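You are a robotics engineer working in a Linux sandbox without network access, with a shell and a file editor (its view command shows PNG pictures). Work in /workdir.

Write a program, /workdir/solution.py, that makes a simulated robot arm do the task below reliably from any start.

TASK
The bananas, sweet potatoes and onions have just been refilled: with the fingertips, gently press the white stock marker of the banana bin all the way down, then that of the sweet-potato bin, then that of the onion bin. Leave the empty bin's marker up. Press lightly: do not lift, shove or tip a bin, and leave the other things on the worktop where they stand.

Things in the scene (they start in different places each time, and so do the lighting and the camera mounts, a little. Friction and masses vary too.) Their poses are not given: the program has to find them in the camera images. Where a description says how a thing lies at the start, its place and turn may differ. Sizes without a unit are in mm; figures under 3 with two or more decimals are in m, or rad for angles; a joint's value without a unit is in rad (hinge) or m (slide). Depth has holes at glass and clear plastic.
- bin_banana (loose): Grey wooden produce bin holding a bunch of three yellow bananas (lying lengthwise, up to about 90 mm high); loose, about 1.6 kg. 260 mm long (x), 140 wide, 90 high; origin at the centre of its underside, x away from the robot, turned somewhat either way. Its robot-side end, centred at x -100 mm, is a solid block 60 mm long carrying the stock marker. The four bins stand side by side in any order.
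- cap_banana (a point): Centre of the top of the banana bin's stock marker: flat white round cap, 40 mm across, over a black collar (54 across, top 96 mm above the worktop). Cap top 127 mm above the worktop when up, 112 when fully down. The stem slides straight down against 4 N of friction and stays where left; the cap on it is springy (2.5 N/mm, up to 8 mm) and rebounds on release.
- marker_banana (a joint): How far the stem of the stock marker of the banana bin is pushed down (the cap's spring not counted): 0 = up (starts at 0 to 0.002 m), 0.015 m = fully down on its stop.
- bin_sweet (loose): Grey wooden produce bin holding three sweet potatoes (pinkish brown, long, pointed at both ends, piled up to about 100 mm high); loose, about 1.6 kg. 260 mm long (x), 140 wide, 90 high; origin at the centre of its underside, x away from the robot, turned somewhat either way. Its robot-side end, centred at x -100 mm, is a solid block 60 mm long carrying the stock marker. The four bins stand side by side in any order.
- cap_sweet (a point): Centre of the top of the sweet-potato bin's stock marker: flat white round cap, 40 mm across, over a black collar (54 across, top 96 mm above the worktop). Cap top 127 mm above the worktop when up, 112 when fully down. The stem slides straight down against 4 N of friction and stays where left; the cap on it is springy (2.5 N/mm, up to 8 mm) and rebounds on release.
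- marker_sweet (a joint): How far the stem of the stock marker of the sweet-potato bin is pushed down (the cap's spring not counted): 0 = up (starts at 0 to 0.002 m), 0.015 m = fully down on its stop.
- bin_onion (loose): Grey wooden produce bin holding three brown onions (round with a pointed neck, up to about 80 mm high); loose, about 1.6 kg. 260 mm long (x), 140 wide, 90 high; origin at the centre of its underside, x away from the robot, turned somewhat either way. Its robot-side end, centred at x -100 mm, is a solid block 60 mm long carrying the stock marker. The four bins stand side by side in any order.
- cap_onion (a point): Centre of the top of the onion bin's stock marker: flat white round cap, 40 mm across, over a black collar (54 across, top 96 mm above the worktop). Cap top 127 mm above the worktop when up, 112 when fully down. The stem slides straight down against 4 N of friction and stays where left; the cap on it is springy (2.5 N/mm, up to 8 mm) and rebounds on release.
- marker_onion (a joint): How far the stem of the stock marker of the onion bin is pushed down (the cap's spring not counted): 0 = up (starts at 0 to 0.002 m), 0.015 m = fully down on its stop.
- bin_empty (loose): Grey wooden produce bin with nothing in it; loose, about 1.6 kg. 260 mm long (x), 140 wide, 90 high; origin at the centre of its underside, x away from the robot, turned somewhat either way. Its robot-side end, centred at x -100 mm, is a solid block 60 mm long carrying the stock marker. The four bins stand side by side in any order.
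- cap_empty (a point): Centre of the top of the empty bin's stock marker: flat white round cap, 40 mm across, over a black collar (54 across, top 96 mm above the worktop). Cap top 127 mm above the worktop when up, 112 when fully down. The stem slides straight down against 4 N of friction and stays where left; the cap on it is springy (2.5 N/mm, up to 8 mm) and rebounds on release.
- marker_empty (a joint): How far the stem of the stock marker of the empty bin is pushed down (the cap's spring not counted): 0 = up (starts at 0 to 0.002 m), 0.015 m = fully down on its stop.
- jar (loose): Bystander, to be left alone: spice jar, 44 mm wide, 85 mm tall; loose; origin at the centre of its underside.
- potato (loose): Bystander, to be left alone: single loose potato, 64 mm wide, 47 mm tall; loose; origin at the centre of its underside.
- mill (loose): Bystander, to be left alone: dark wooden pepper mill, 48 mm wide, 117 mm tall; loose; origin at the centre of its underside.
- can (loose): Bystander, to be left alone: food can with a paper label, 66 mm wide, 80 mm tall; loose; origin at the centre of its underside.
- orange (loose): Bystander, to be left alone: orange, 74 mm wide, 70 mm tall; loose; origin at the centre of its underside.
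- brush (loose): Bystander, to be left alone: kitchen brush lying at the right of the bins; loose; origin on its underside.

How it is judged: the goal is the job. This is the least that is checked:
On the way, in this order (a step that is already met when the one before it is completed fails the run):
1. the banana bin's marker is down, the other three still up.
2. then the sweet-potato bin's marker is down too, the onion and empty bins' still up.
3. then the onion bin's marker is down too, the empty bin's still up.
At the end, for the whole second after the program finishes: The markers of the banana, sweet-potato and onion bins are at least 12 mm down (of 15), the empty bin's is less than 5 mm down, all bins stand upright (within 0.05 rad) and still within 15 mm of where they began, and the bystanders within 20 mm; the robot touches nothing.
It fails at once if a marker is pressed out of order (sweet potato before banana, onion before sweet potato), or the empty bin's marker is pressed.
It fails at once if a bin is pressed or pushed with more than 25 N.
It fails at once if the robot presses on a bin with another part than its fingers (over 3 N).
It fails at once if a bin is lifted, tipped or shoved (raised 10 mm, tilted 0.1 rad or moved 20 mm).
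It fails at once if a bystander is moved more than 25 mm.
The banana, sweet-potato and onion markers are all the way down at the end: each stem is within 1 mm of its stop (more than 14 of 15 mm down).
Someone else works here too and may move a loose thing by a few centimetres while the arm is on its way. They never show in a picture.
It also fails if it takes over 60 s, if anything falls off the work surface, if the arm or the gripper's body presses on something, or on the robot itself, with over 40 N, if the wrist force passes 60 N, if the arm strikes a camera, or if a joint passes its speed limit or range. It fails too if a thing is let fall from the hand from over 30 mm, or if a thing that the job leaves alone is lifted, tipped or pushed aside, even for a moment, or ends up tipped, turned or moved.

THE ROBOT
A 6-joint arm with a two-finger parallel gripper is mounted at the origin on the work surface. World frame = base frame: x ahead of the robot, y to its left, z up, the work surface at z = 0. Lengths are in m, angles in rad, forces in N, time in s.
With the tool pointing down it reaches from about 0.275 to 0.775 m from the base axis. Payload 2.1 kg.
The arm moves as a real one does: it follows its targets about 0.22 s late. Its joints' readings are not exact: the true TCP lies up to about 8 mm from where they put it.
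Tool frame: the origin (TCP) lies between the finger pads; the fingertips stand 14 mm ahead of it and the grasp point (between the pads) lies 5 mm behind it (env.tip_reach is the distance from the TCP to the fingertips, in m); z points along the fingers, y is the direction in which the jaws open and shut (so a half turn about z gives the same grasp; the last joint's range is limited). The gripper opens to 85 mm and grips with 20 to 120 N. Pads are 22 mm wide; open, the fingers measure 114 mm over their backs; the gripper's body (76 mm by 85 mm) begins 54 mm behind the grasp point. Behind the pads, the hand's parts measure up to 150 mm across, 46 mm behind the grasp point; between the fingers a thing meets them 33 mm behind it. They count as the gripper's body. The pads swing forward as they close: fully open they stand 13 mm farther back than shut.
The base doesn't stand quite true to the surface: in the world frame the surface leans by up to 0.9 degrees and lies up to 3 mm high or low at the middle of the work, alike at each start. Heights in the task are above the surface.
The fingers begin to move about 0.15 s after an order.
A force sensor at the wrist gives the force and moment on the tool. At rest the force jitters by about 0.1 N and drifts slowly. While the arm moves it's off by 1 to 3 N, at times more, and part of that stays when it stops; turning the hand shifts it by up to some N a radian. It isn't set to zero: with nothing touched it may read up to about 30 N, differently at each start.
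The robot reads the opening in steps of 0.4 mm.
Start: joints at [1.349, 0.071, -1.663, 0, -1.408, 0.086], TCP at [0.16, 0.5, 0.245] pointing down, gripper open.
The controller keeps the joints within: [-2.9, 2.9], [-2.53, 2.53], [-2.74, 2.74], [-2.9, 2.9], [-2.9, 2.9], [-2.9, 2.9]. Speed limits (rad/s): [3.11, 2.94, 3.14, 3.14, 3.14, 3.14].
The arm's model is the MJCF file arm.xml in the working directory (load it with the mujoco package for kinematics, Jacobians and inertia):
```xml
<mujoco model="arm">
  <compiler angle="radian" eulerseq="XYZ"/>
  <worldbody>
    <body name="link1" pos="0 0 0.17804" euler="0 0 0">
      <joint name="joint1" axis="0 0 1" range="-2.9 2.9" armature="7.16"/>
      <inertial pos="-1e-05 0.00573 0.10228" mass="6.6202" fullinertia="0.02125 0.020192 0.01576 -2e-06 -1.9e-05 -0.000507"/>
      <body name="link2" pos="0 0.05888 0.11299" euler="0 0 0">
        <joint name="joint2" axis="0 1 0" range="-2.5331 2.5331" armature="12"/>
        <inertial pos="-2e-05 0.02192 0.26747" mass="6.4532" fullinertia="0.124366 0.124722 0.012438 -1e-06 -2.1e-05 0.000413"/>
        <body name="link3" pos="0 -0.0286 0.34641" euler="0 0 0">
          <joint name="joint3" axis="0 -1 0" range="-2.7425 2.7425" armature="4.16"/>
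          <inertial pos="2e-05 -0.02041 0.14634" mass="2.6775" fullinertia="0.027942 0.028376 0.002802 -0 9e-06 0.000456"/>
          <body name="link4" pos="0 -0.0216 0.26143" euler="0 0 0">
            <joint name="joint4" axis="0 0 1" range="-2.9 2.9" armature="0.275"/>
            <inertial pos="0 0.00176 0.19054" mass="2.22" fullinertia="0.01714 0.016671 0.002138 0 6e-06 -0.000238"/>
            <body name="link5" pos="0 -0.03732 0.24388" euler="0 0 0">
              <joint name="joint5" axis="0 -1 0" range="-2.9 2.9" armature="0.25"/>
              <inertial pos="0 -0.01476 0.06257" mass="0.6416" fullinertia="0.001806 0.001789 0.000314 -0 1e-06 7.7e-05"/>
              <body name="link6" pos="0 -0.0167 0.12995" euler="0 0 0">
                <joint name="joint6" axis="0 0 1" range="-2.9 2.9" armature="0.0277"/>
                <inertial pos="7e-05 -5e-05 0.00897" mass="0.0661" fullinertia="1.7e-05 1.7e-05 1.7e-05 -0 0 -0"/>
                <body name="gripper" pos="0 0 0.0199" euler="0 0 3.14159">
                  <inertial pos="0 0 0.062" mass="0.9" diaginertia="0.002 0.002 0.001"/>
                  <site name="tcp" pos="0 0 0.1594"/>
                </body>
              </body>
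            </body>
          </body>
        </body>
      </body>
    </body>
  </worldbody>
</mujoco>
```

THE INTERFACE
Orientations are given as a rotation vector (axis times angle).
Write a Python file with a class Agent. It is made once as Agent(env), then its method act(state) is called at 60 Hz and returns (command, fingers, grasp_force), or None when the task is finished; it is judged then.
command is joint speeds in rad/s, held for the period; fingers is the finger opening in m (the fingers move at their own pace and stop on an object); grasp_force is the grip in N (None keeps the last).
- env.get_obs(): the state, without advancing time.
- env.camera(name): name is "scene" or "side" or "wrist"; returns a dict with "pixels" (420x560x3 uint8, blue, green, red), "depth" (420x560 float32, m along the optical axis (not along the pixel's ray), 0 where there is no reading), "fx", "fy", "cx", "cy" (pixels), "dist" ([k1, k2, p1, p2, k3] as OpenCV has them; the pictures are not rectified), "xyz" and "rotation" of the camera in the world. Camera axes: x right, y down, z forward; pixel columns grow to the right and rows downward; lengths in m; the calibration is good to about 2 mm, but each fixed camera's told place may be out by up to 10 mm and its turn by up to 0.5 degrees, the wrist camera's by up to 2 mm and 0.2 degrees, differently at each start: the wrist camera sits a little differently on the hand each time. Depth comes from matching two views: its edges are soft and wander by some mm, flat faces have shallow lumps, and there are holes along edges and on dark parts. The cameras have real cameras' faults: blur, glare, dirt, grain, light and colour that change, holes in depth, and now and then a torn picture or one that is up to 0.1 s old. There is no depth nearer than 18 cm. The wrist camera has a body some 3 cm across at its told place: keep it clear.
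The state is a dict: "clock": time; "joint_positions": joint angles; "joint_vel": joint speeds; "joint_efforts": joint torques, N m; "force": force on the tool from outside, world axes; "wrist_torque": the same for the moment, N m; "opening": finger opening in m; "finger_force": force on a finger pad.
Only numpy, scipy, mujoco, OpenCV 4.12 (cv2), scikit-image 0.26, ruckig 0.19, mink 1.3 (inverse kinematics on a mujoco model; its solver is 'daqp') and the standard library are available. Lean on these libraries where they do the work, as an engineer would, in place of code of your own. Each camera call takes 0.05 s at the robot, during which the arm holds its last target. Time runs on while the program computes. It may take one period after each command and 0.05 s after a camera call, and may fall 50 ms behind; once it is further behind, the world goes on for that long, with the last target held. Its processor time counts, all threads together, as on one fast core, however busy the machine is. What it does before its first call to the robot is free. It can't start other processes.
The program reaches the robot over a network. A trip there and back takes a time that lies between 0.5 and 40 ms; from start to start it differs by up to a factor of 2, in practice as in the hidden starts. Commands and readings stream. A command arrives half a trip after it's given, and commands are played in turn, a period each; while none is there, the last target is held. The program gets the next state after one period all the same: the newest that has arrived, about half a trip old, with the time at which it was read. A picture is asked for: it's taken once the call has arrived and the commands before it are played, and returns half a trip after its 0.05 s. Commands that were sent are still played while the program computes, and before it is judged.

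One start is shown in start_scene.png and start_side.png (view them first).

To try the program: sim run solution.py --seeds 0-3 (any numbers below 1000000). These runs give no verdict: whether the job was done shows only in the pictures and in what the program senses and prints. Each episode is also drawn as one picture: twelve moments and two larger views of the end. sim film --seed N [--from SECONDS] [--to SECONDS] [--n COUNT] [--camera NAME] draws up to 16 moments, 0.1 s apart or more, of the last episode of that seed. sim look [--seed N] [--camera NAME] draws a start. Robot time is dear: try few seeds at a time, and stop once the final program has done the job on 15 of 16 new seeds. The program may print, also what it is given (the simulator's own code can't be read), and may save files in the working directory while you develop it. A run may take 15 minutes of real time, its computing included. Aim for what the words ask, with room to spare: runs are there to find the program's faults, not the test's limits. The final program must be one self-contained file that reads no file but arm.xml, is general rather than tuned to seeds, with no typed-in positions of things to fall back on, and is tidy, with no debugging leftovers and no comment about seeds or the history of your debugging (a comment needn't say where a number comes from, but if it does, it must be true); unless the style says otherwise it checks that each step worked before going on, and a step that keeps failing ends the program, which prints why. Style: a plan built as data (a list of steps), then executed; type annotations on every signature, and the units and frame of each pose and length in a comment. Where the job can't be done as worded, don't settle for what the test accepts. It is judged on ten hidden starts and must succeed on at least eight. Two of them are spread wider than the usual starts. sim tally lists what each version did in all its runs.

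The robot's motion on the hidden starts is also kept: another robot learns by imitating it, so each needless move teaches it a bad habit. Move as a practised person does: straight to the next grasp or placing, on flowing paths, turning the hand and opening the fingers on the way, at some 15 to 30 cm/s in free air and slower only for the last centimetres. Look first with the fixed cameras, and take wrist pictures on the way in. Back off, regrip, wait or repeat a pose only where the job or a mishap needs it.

View /workdir/start_scene.png

View /workdir/start_side.png

```bash
cd /workdir; ls -la; sim --help; sim run --help; sim look --help; sim film --help; nproc; python -V
```

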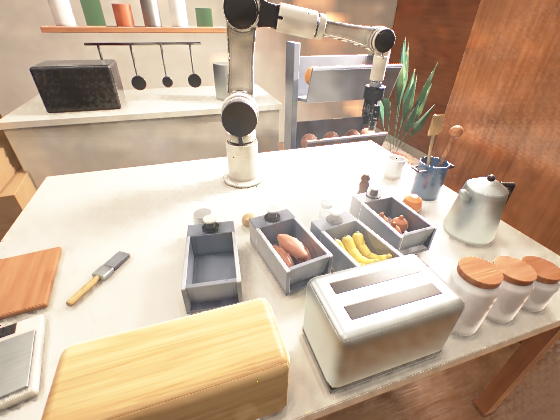

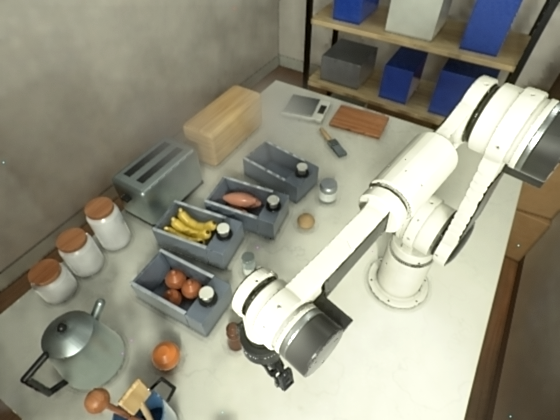

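```text
total 604
drwxr-xr-x  3 agent agent   4096 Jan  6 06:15 .
drwxr-xr-x 23 root  root    4096 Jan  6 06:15 ..
-rw-r--r--  1 agent agent   2074 Jan  1  1970 arm.xml
drwxr-xr-x  2 agent agent   4096 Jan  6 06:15 pics
-rw-r--r--  1 agent agent 293354 Jan  1  1970 start_scene.png
-rw-r--r--  1 agent agent 304557 Jan  1  1970 start_side.png
usage: sim [-h] {run,look,film,tally} ...

positional arguments:
  {run,look,film,tally}

options:
  -h, --help            show this help message and exit
usage: sim run [-h] [--seeds SEEDS] [--film] program

positional arguments:
  program

options:
  -h, --help     show this help message and exit
  --seeds SEEDS
  --film
usage: sim look [-h] [--seed SEED] [--camera CAMERA]

options:
  -h, --help       show this help message and exit
  --seed SEED
  --camera CAMERA
usage: sim film [-h] [--seed SEED] [--from START] [--to STOP] [--n N]
                [--camera CAMERA]

options:
  -h, --help       show this help message and exit
  --seed SEED
  --from START
  --to STOP
  --n N
  --camera CAMERA
4
Python 3.13.15
```

```bash
cd /workdir; mkdir -p data; cat > probe.py <<'E'
import numpy as np, pickle, time, os
class Agent:
    def __init__(s, env):
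        s.env=env
    def act(s, st):
        d={n:s.env.camera(n) for n in ("scene","side","wrist")}
        d['side2']=s.env.camera('side'); d['scene2']=s.env.camera('scene')
        d['state']=st
        k=len(os.listdir('data'))
        pickle.dump(d,open(f'data/p{k:03d}_{time.time_ns()}.pkl','wb'))
        print(st, s.env.tip_reach,[a for a in dir(s.env) if not a.startswith('_')])
        for n in ("scene","side","wrist"): print(n,{k:v for k,v in d[n].items() if k not in('pixels','depth')})
        return None
E
sim run probe.py --seeds 0-7 | cut -c1-900; ls data pics
```

```text
seed 0: ran (1.56 s)
  peaks (forces smoothed over 0.04 s; joint_speed as a share of its limit): {'wrist_N': 0.05, 'joint_speed': 0.0}
  printed:
    {'clock': 0.0, 'joint_positions': array([ 1.34849193e+00,  7.06273022e-02, -1.66332780e+00,  6.90751876e-05,
           -1.40770643e+00,  8.64914329e-02]), 'joint_vel': array([ 1.18277233e-03, -8.50495244e-04, -1.32166269e-03, -1.07571914e-03,
           -2.55138893e-03,  1.16041235e-05]), 'joint_efforts': array([ 2.42574963e-01, -2.78428600e+01,  2.39314855e+01, -7.80597591e-01,
           -1.29443979e-02,  4.26227690e-03]), 'force': array([  9.57843997,  18.81210064, -31.53593304]), 'wrist_torque': array([ 0.48339722, -0.57801873, -0.19736552]), 'finger_force': 0.0, 'opening': 0.085352} 0.014 ['MotionError', 'camera', 'get_obs', 'tip_reach']
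    scene {'fx': 294.62222222222226, 'fy': 294.62222222222226, 'cx': 279.5, 'cy': 209.5, 'dist': array([ 0.003 , -0.0001,  0.    ,  0.    ,  0.    ]), 'xyz': array([ 1.17242128, -0.21501939,  0.66978907]), 'rotation': array([-1.85748626, -1.34710457,  0.67062081])}
    side {'fx': 372.50500000000005, 'fy': 372.50500000000005, 'cx': 279.5, 'cy': 209.5, 'dist': array([-0.05,  0.06,  0.  ,  0.  ,  0.  ]), 'xyz': array([-0.01842983,  0.70177655,  1.01713162]), 'rotation': array([-0.83216172,  2.62789965, -1.00490568])}
    wrist {'fx': 341.15375, 'fy': 340.78625, 'cx': 281.90625, 'cy': 209.00125, 'dist': array([-5.504e-02,  6.295e-02, -9.800e-04,  9.000e-05, -2.065e-02]), 'xyz': array([0.19163951, 0.55982756, 0.37312736]), 'rotation': array([ 2.84399009, -0.44325557, -0.05918234])}
seed 1: ran (1.56 s)
  peaks (forces smoothed over 0.04 s; joint_speed as a share of its limit): {'wrist_N': 0.05, 'joint_speed': 0.0}
  printed:
    {'clock': 0.0, 'joint_positions': array([ 1.34849591e+00,  7.06309464e-02, -1.66333334e+00,  6.51170637e-05,
           -1.40770531e+00,  8.65019508e-02]), 'joint_vel': array([-0.00023557,  0.00014933, -0.00101916, -0.00030746,  0.0013954 ,
            0.00180122]), 'joint_efforts': array([ 2.44872460e-01, -2.78567530e+01,  2.39367292e+01, -7.79024198e-01,
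           -1.23686438e-03,  9.89051626e-03]), 'force': array([  2.91258949, -17.64726228,  -8.12422698]), 'wrist_torque': array([-0.1975421 ,  0.06542595, -0.20436648]), 'finger_force': 0.0, 'opening': 0.085352} 0.014 ['MotionError', 'camera', 'get_obs', 'tip_reach']
    scene {'fx': 294.62222222222226, 'fy': 294.62222222222226, 'cx': 279.5, 'cy': 209.5, 'dist': array([ 0.003 , -0.0001,  0.    ,  0.    ,  0.    ]), 'xyz': array([ 1.17734191, -0.23537225,  0.62767986]), 'rotation': array([-1.84676515, -1.29915726,  0.66808219])}
    side {'fx': 372.50500000000005, 'fy': 372.50500000000005, 'cx': 279.5, 'cy': 209.5, 'dist': array([-0.05,  0.06,  0.  ,  0.  ,  0.  ]), 'xyz': array([-0.01889158,  0.7157276 ,  1.03199145]), 'rotation': array([-0.76929128,  2.64008532, -0.99192801])}
    wrist {'fx': 341.15375, 'fy': 340.78625, 'cx': 281.90625, 'cy': 209.00125, 'dist': array([-5.504e-02,  6.295e-02, -9.800e-04,  9.000e-05, -2.065e-02]), 'xyz': array([0.19163826, 0.55982827, 0.37312658]), 'rotation': array([ 2.84399142, -0.44325587, -0.05918201])}
seed 2: ran (1.56 s)
  peaks (forces smoothed over 0.04 s; joint_speed as a share of its limit): {'wrist_N': 0.05, 'joint_speed': 0.0}
  printed:
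    {'clock': 0.0, 'joint_positions': array([ 1.34850126e+00,  7.06310825e-02, -1.66333079e+00,  6.87043725e-05,
           -1.40770963e+00,  8.65051410e-02]), 'joint_vel': array([-0.00049134, -0.00113123,  0.00203658,  0.00051792,  0.00040158,
           -0.00149653]), 'joint_efforts': array([ 2.42613023e-01, -2.78660920e+01,  2.39310715e+01, -7.80808799e-01,
           -1.19830524e-02, -7.60732198e-03]), 'force': array([ -0.71255814,  -6.96055703, -26.98694365]), 'wrist_torque': array([ 0.21969252,  0.37357524, -0.10129746]), 'finger_force': 0.0, 'opening': 0.085352} 0.014 ['MotionError', 'camera', 'get_obs', 'tip_reach']
    scene {'fx': 294.62222222222226, 'fy': 294.62222222222226, 'cx': 279.5, 'cy': 209.5, 'dist': array([ 0.003 , -0.0001,  0.    ,  0.    ,  0.    ]), 'xyz': array([ 1.19061838, -0.20568576,  0.65173905]), 'rotation': array([-1.860348  , -1.34934013,  0.7020516 ])}
    side {'fx': 372.50500000000005, 'fy': 372.50500000000005, 'cx': 279.5, 'cy': 209.5, 'dist': array([-0.05,  0.06,  0.  ,  0.  ,  0.  ]), 'xyz': array([-0.02172274,  0.72218026,  1.05441355]), 'rotation': array([-0.81207915,  2.62242946, -0.99982954])}
    wrist {'fx': 341.15375, 'fy': 340.78625, 'cx': 281.90625, 'cy': 209.00125, 'dist': array([-5.504e-02,  6.295e-02, -9.800e-04,  9.000e-05, -2.065e-02]), 'xyz': array([0.19163638, 0.55983019, 0.37312443]), 'rotation': array([ 2.84399142, -0.44325587, -0.05918201])}
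seed 3: ran (1.56 s)
  peaks (forces smoothed over 0.04 s; joint_speed as a share of its limit): {'wrist_N': 0.05, 'joint_speed': 0.0}
  printed:
    {'clock': 0.0, 'joint_positions': array([ 1.34849740e+00,  7.06303670e-02, -1.66333476e+00,  6.82524767e-05,
           -1.40769995e+00,  8.64998556e-02]), 'joint_vel': array([-0.00082911,  0.00081256,  0.00095675,  0.0009262 , -0.00124638,
           -0.00101488]), 'joint_efforts': array([ 2.33745620e-01, -2.78817824e+01,  2.39286846e+01, -7.68922598e-01,
           -6.98353129e-03, -1.49494645e-03]), 'force': array([ 8.79220148, -0.20753062,  0.48477864]), 'wrist_torque': array([-0.00384573, -0.11410252, -0.05935048]), 'finger_force': 0.0, 'opening': 0.085352} 0.014 ['MotionError', 'camera', 'get_obs', 'tip_reach']
    scene {'fx': 294.62222222222226, 'fy': 294.62222222222226, 'cx': 279.5, 'cy': 209.5, 'dist': array([ 0.003 , -0.0001,  0.    ,  0.    ,  0.    ]), 'xyz': array([ 1.19112882, -0.22021908,  0.65334544]), 'rotation': array([-1.86226704, -1.34416463,  0.68657833])}
    side {'fx': 372.50500000000005, 'fy': 372.50500000000005, 'cx': 279.5, 'cy': 209.5, 'dist': array([-0.05,  0.06,  0.  ,  0.  ,  0.  ]), 'xyz': array([-0.03899577,  0.72947162,  1.01944987]), 'rotation': array([-0.79778353,  2.61416787, -1.04857626])}
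    wrist {'fx': 341.15375, 'fy': 340.78625, 'cx': 281.90625, 'cy': 209.00125, 'dist': array([-5.504e-02,  6.295e-02, -9.800e-04,  9.000e-05, -2.065e-02]), 'xyz': array([0.1916387 , 0.55982874, 0.37312644]), 'rotation': array([ 2.84399009, -0.44325557, -0.05918234])}
seed 4: ran (1.56 s)
  peaks (forces smoothed over 0.04 s; joint_speed as a share of its limit): {'wrist_N': 0.05, 'joint_speed': 0.0}
  printed:
    {'clock': 0.0, 'joint_positions': array([ 1.34849684e+00,  7.06311138e-02, -1.66333191e+00,  7.14409435e-05,
           -1.40770448e+00,  8.64995845e-02]), 'joint_vel': array([-6.70272373e-05,  2.73461081e-04,  1.48906653e-04, -1.13761361e-03,
           -1.78785406e-03,  4.99488585e-04]), 'joint_efforts': array([ 2.40765348e-01, -2.78743123e+01,  2.39286372e+01, -7.76607347e-01,
           -2.14580174e-02, -5.77326002e-03]), 'force': array([-21.68654617,  -1.65719132,  -6.64988537]), 'wrist_torque': array([ 0.02534942,  0.68031408, -0.24278234]), 'finger_force': 0.0, 'opening': 0.085352} 0.014 ['MotionError', 'camera', 'get_obs', 'tip_reach']
    scene {'fx': 294.62222222222226, 'fy': 294.62222222222226, 'cx': 279.5, 'cy': 209.5, 'dist': array([ 0.003 , -0.0001,  0.    ,  0.    ,  0.    ]), 'xyz': array([ 1.18824431, -0.19634091,  0.65632231]), 'rotation': array([-1.83894899, -1.32750534,  0.70703329])}
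    side {'fx': 372.50500000000005, 'fy': 372.50500000000005, 'cx': 279.5, 'cy': 209.5, 'dist': array([-0.05,  0.06,  0.  ,  0.  ,  0.  ]), 'xyz': array([-0.00358214,  0.6872449 ,  1.0468633 ]), 'rotation': array([-0.77470609,  2.67025292, -0.97688169])}
    wrist {'fx': 341.15375, 'fy': 340.78625, 'cx': 281.90625, 'cy': 209.00125, 'dist': array([-5.504e-02,  6.295e-02, -9.800e-04,  9.000e-05, -2.065e-02]), 'xyz': array([0.19163817, 0.55982747, 0.37312577]), 'rotation': array([ 2.84399009, -0.44325557, -0.05918234])}
seed 5: ran (1.56 s)
  peaks (forces smoothed over 0.04 s; joint_speed as a share of its limit): {'wrist_N': 0.05, 'joint_speed': 0.0}
  printed:
    {'clock': 0.0, 'joint_positions': array([ 1.34849770e+00,  7.06268974e-02, -1.66333294e+00,  6.21884568e-05,
           -1.40770372e+00,  8.64945880e-02]), 'joint_vel': array([ 7.14462043e-04,  1.95239192e-03, -2.67639019e-04, -2.05271538e-03,
           -2.09071649e-04, -2.06441951e-05]), 'joint_efforts': array([ 2.41813315e-01, -2.78937302e+01,  2.39180254e+01, -7.71724163e-01,
           -2.43015780e-02,  4.95688214e-03]), 'force': array([  4.47219137, -22.18768855,  -4.27785515]), 'wrist_torque': array([-1.31564454, -0.4424351 ,  0.91339805]), 'finger_force': 0.0, 'opening': 0.085352} 0.014 ['MotionError', 'camera', 'get_obs', 'tip_reach']
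    scene {'fx': 294.62222222222226, 'fy': 294.62222222222226, 'cx': 279.5, 'cy': 209.5, 'dist': array([ 0.003 , -0.0001,  0.    ,  0.    ,  0.    ]), 'xyz': array([ 1.18080985, -0.22473584,  0.65410157]), 'rotation': array([-1.8420341 , -1.34290535,  0.66984575])}
    side {'fx': 372.50500000000005, 'fy': 372.50500000000005, 'cx': 279.5, 'cy': 209.5, 'dist': array([-0.05,  0.06,  0.  ,  0.  ,  0.  ]), 'xyz': array([-0.03813841,  0.71204382,  1.03948468]), 'rotation': array([-0.76797833,  2.62070585, -1.00313888])}
    wrist {'fx': 341.15375, 'fy': 340.78625, 'cx': 281.90625, 'cy': 209.00125, 'dist': array([-5.504e-02,  6.295e-02, -9.800e-04,  9.000e-05, -2.065e-02]), 'xyz': array([0.19163718, 0.55982983, 0.37312469]), 'rotation': array([ 2.84399009, -0.44325557, -0.05918234])}
seed 6: ran (1.56 s)
  peaks (forces smoothed over 0.04 s; joint_speed as a share of its limit): {'wrist_N': 0.05, 'joint_speed': 0.0}
  printed:
    {'clock': 0.0, 'joint_positions': array([ 1.34849157e+00,  7.06262443e-02, -1.66333309e+00,  6.65465432e-05,
           -1.40771095e+00,  8.65044546e-02]), 'joint_vel': array([-0.00095165,  0.00155612,  0.0008834 , -0.00129956, -0.00149828,
            0.0006525 ]), 'joint_efforts': array([ 2.37470860e-01, -2.78754305e+01,  2.39303705e+01, -7.66678788e-01,
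           -1.84354241e-03,  4.76191527e-03]), 'force': array([-9.98601656, 24.90651299,  2.80581093]), 'wrist_torque': array([0.64377509, 0.23046074, 0.20478596]), 'finger_force': 0.0, 'opening': 0.085352} 0.014 ['MotionError', 'camera', 'get_obs', 'tip_reach']
    scene {'fx': 294.62222222222226, 'fy': 294.62222222222226, 'cx': 279.5, 'cy': 209.5, 'dist': array([ 0.003 , -0.0001,  0.    ,  0.    ,  0.    ]), 'xyz': array([ 1.17510066, -0.21746967,  0.6617928 ]), 'rotation': array([-1.86218705, -1.32788573,  0.66872185])}
    side {'fx': 372.50500000000005, 'fy': 372.50500000000005, 'cx': 279.5, 'cy': 209.5, 'dist': array([-0.05,  0.06,  0.  ,  0.  ,  0.  ]), 'xyz': array([-0.02007356,  0.70613424,  1.03351769]), 'rotation': array([-0.80794577,  2.63156961, -1.02311739])}
    wrist {'fx': 341.15375, 'fy': 340.78625, 'cx': 281.90625, 'cy': 209.00125, 'dist': array([-5.504e-02,  6.295e-02, -9.800e-04,  9.000e-05, -2.065e-02]), 'xyz': array([0.19163843, 0.55982829, 0.37312611]), 'rotation': array([ 2.84399009, -0.44325557, -0.05918234])}
seed 7: ran (1.56 s)
  peaks (forces smoothed over 0.04 s; joint_speed as a share of its limit): {'wrist_N': 0.05, 'joint_speed': 0.0}
  printed:
    {'clock': 0.0, 'joint_positions': array([ 1.34849303e+00,  7.06312495e-02, -1.66333393e+00,  6.06614012e-05,
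           -1.40770444e+00,  8.64958757e-02]), 'joint_vel': array([-6.60745248e-04, -1.34744993e-04,  8.40665472e-04, -3.73852798e-05,
            8.59496020e-04, -1.17397225e-03]), 'joint_efforts': array([ 2.40490245e-01, -2.78634855e+01,  2.39217832e+01, -7.56574888e-01,
           -2.01011267e-02, -1.47095239e-02]), 'force': array([  5.20928594, -17.51615122,   1.98744512]), 'wrist_torque': array([-0.37485154, -0.11196903,  0.02155548]), 'finger_force': 0.0, 'opening': 0.085352} 0.014 ['MotionError', 'camera', 'get_obs', 'tip_reach']
    scene {'fx': 294.62222222222226, 'fy': 294.62222222222226, 'cx': 279.5, 'cy': 209.5, 'dist': array([ 0.003 , -0.0001,  0.    ,  0.    ,  0.    ]), 'xyz': array([ 1.16599103, -0.22900401,  0.62821032]), 'rotation': array([-1.8716679 , -1.29375449,  0.69685296])}
    side {'fx': 372.50500000000005, 'fy': 372.50500000000005, 'cx': 279.5, 'cy': 209.5, 'dist': array([-0.05,  0.06,  0.  ,  0.  ,  0.  ]), 'xyz': array([-0.03806427,  0.69980343,  1.03982918]), 'rotation': array([-0.79285329,  2.63706922, -0.9602002 ])}
    wrist {'fx': 341.15375, 'fy': 340.78625, 'cx': 281.90625, 'cy': 209.00125, 'dist': array([-5.504e-02,  6.295e-02, -9.800e-04,  9.000e-05, -2.065e-02]), 'xyz': array([0.19163748, 0.55982833, 0.37312499]), 'rotation': array([ 2.84399009, -0.44325557, -0.05918234])}
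8 run
data:
p000_1799216176422588266.pkl
p001_1799216176430915623.pkl
p002_1799216176536536071.pkl
p003_1799216176600029068.pkl
p004_1799216183866151554.pkl
p005_1799216183926420343.pkl
p006_1799216184145812852.pkl
p007_1799216184352038143.pkl

pics:
```

```bash
cd /workdir; cat > viz.py <<'E'
import numpy as np, pickle, glob, cv2
from scipy.spatial.transform import Rotation as R
def cloud(c):
    h,w=c['depth'].shape
    K=np.array([[c['fx'],0,c['cx']],[0,c['fy'],c['cy']],[0,0,1]])
    uv=np.stack(np.meshgrid(np.arange(w),np.arange(h)),-1).reshape(-1,1,2).astype(np.float32)
    n=cv2.undistortPoints(uv,K,c['dist']).reshape(h,w,2)
    P=np.dstack([n,np.ones((h,w))])*c['depth'][...,None]
    return P@R.from_rotvec(c['rotation']).as_matrix().T+c['xyz']
def top(c,res=.002):
    P=cloud(c); m=(c['depth']>0)&(P[...,2]<.2)
    p=P[m]; col=c['pixels'][m]; o=np.argsort(p[:,2]); p=p[o]; col=col[o]
    H,W=int(.7/res),int(1.1/res)
    im=np.zeros((H,W,3),np.uint8); hz=np.zeros((H,W),np.uint8)
    r=((.9-p[:,0])/res).astype(int); cc=((.55-p[:,1])/res).astype(int)
    k=(r>=0)&(r<H-1)&(cc>=0)&(cc<W-1)
    for a in(0,1):
      for b in (0,1):
        im[r[k]+a,cc[k]+b]=col[k]; hz[r[k]+a,cc[k]+b]=np.clip(p[k,2]/.15*255+10,1,255)
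    return np.hstack([im,cv2.applyColorMap(hz,cv2.COLORMAP_TURBO)])
if __name__=='__main__':
    D=[pickle.load(open(f,'rb')) for f in sorted(glob.glob('data/p*.pkl'))]
    for n in('side','scene'):
        cv2.imwrite(f'{n}_all.png',np.vstack([np.hstack([d[n]['pixels'] for d in D[i:i+3]+D[:max(0,i+3-8)]]) for i in (0,3,6)]))
    cv2.imwrite('top.png',np.vstack([top(D[0]['side']),top(D[0]['scene']),top(D[1]['side']),top(D[1]['scene'])]))
    cv2.imwrite('w.png',D[0]['wrist']['pixels'])
E
python viz.py
```

View /workdir/side_all.png

View /workdir/scene_all.png

View /workdir/top.png

View /workdir/w.png

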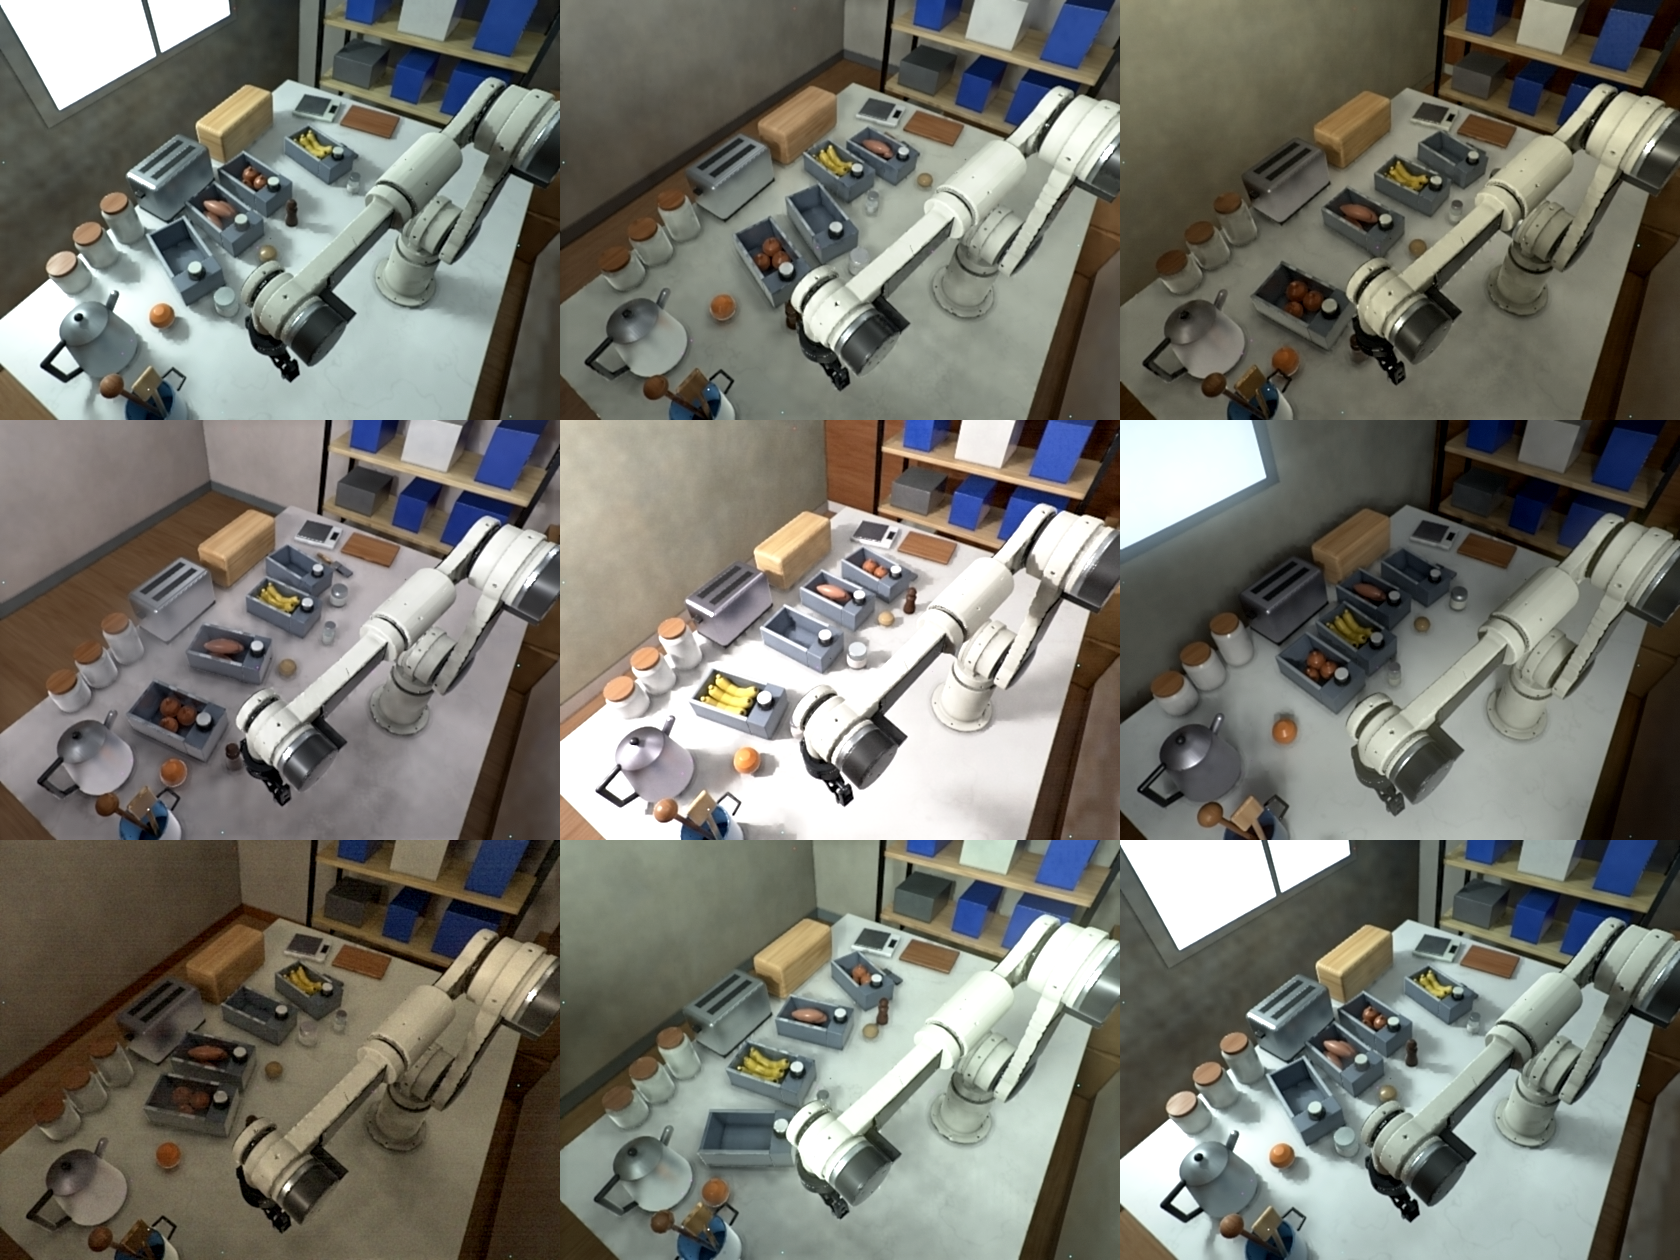

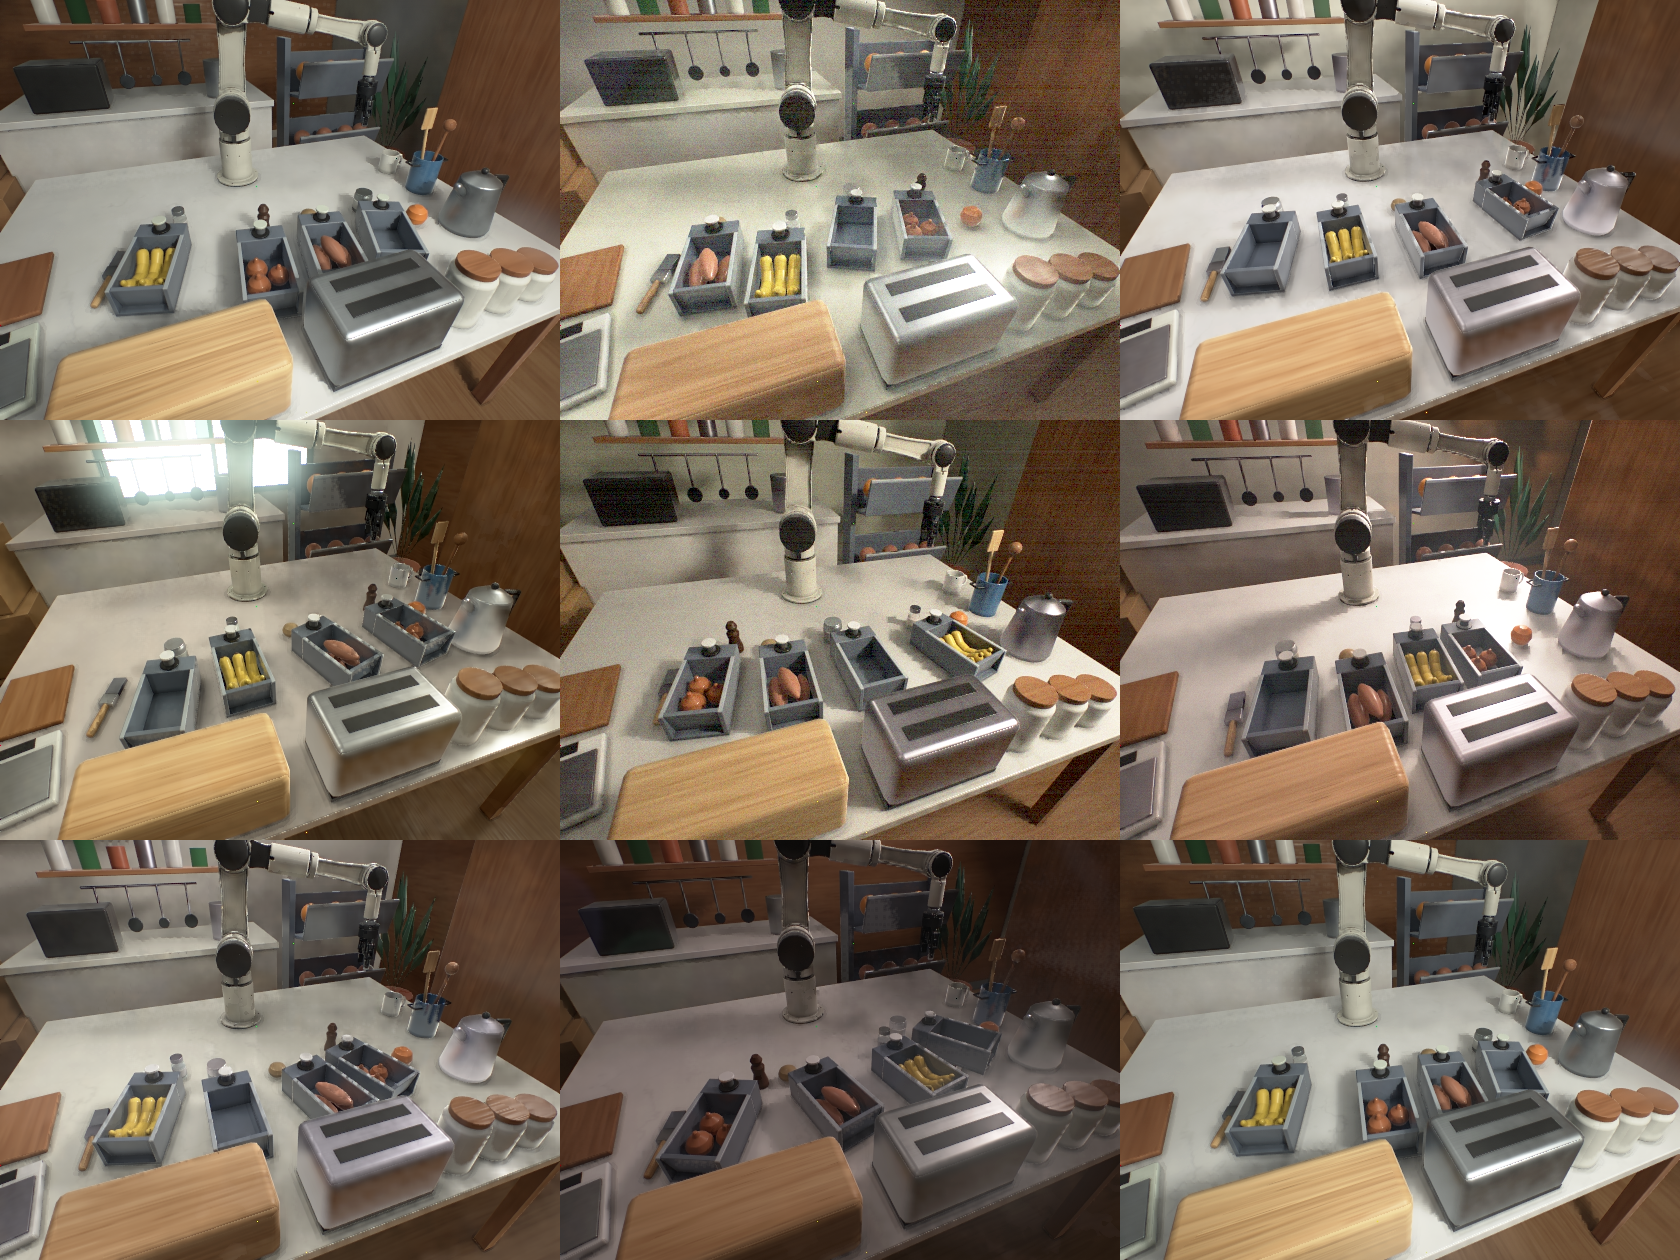

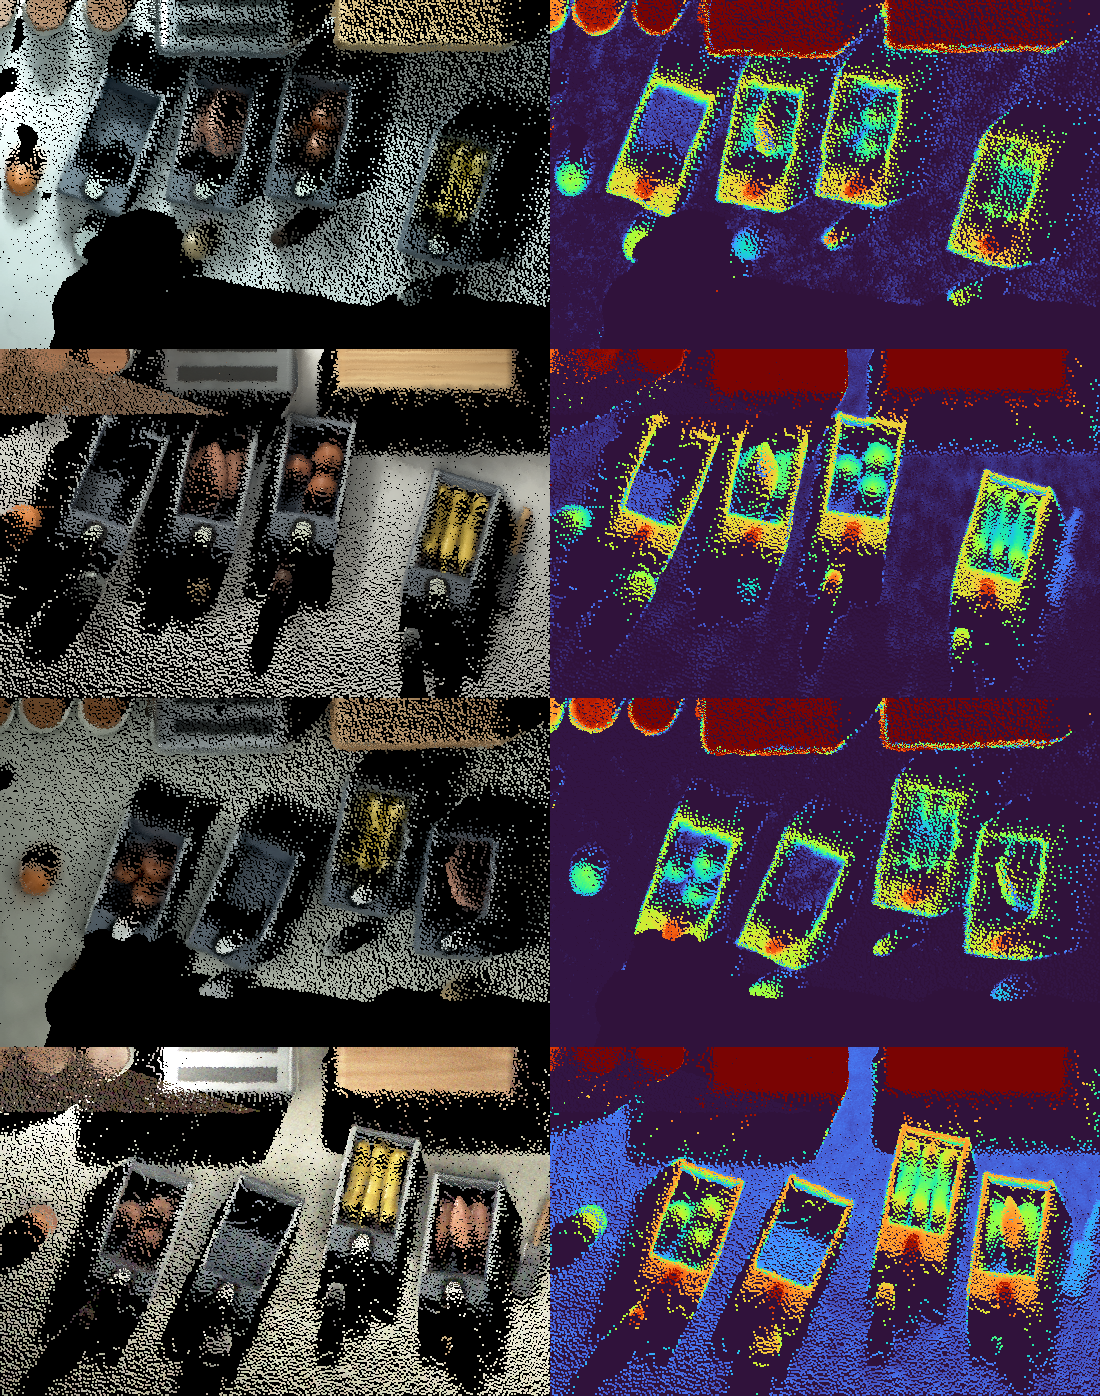

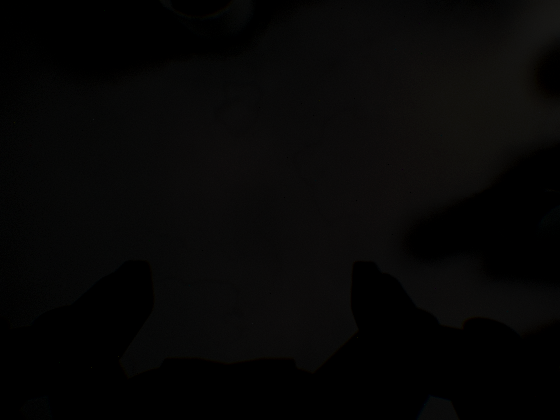

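```bash
cd /workdir; cat > v2.py <<'E'
from viz import *
D=[pickle.load(open(f,'rb')) for f in sorted(glob.glob('data/p*.pkl'))]
def dv(c): return cv2.applyColorMap(np.clip(c['depth']/.5*255,0,255).astype(np.uint8),cv2.COLORMAP_TURBO)
im=np.vstack([np.hstack([d['wrist']['pixels'] for d in D[:4]]),np.hstack([dv(d['wrist']) for d in D[:4]]),np.hstack([d['wrist']['pixels'] for d in D[4:]]),np.hstack([dv(d['wrist']) for d in D[4:]])])
cv2.imwrite('w.png',cv2.resize(im,None,fx=.7,fy=.7))
import mujoco
m=mujoco.MjModel.from_xml_path('arm.xml'); da=mujoco.MjData(m)
for d in D:
    da.qpos[:]=d['state']['joint_positions']; mujoco.mj_kinematics(m,da)
    Rt=da.site_xmat[0].reshape(3,3); p=da.site_xpos[0]
    c=d['wrist']
    print(p, Rt.T@(c['xyz']-p), R.from_matrix(Rt.T@R.from_rotvec(c['rotation']).as_matrix()).as_rotvec(), c['pixels'].mean())
print(Rt, Rt.T@R.from_rotvec(c['rotation']).as_matrix())
E
python v2.py
```

View /workdir/w.png

```text
[0.15951744 0.50015888 0.24523778] [ 0.0665986   0.01245899 -0.12789498] [-0.20867323 -0.2085776   1.56113069] 6.202159863945578
[0.15951868 0.50016041 0.24524224] [ 0.06659738  0.01245949 -0.12789085] [-0.20868346 -0.20858196  1.5611364 ] 117.88972930839002
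[0.159516   0.5001604  0.24523721] [ 0.06659868  0.01246086 -0.12789518] [-0.20868008 -0.20857973  1.56113372] 43.64648526077097
[0.15951361 0.50015961 0.2452388 ] [ 0.06660002  0.01246016 -0.12789202] [-0.20867401 -0.20857347  1.56113287] 92.57031179138322
[0.1595176  0.5001598  0.24524026] [ 0.06659951  0.01245856 -0.12789018] [-0.20867661 -0.20858672  1.56113929] 4.688448129251701
[0.15951886 0.50015687 0.24524029] [ 0.06660013  0.01245654 -0.12789208] [-0.20867523 -0.20857608  1.56112375] 100.71165391156462
[0.15951525 0.50016019 0.24523807] [ 0.0665974   0.01246096 -0.12789386] [-0.20868033 -0.20857525  1.56113351] 93.90091836734693
[0.15952021 0.50015818 0.24523757] [ 0.06659824  0.0124562  -0.12789353] [-0.20867081 -0.2085829   1.56113381] 50.026516439909294
[[ 3.03921683e-01  9.52697016e-01 -7.53546540e-05]
 [ 9.52697016e-01 -3.03921688e-01 -6.18836930e-05]
 [-8.18583233e-05 -5.29823579e-05 -9.99999995e-01]] [[-4.11858907e-04 -9.64893653e-01 -2.62640570e-01]
 [ 9.99999909e-01 -4.26652452e-04 -7.02963386e-07]
 [-1.11377958e-04 -2.62640546e-01  9.64893741e-01]]
```

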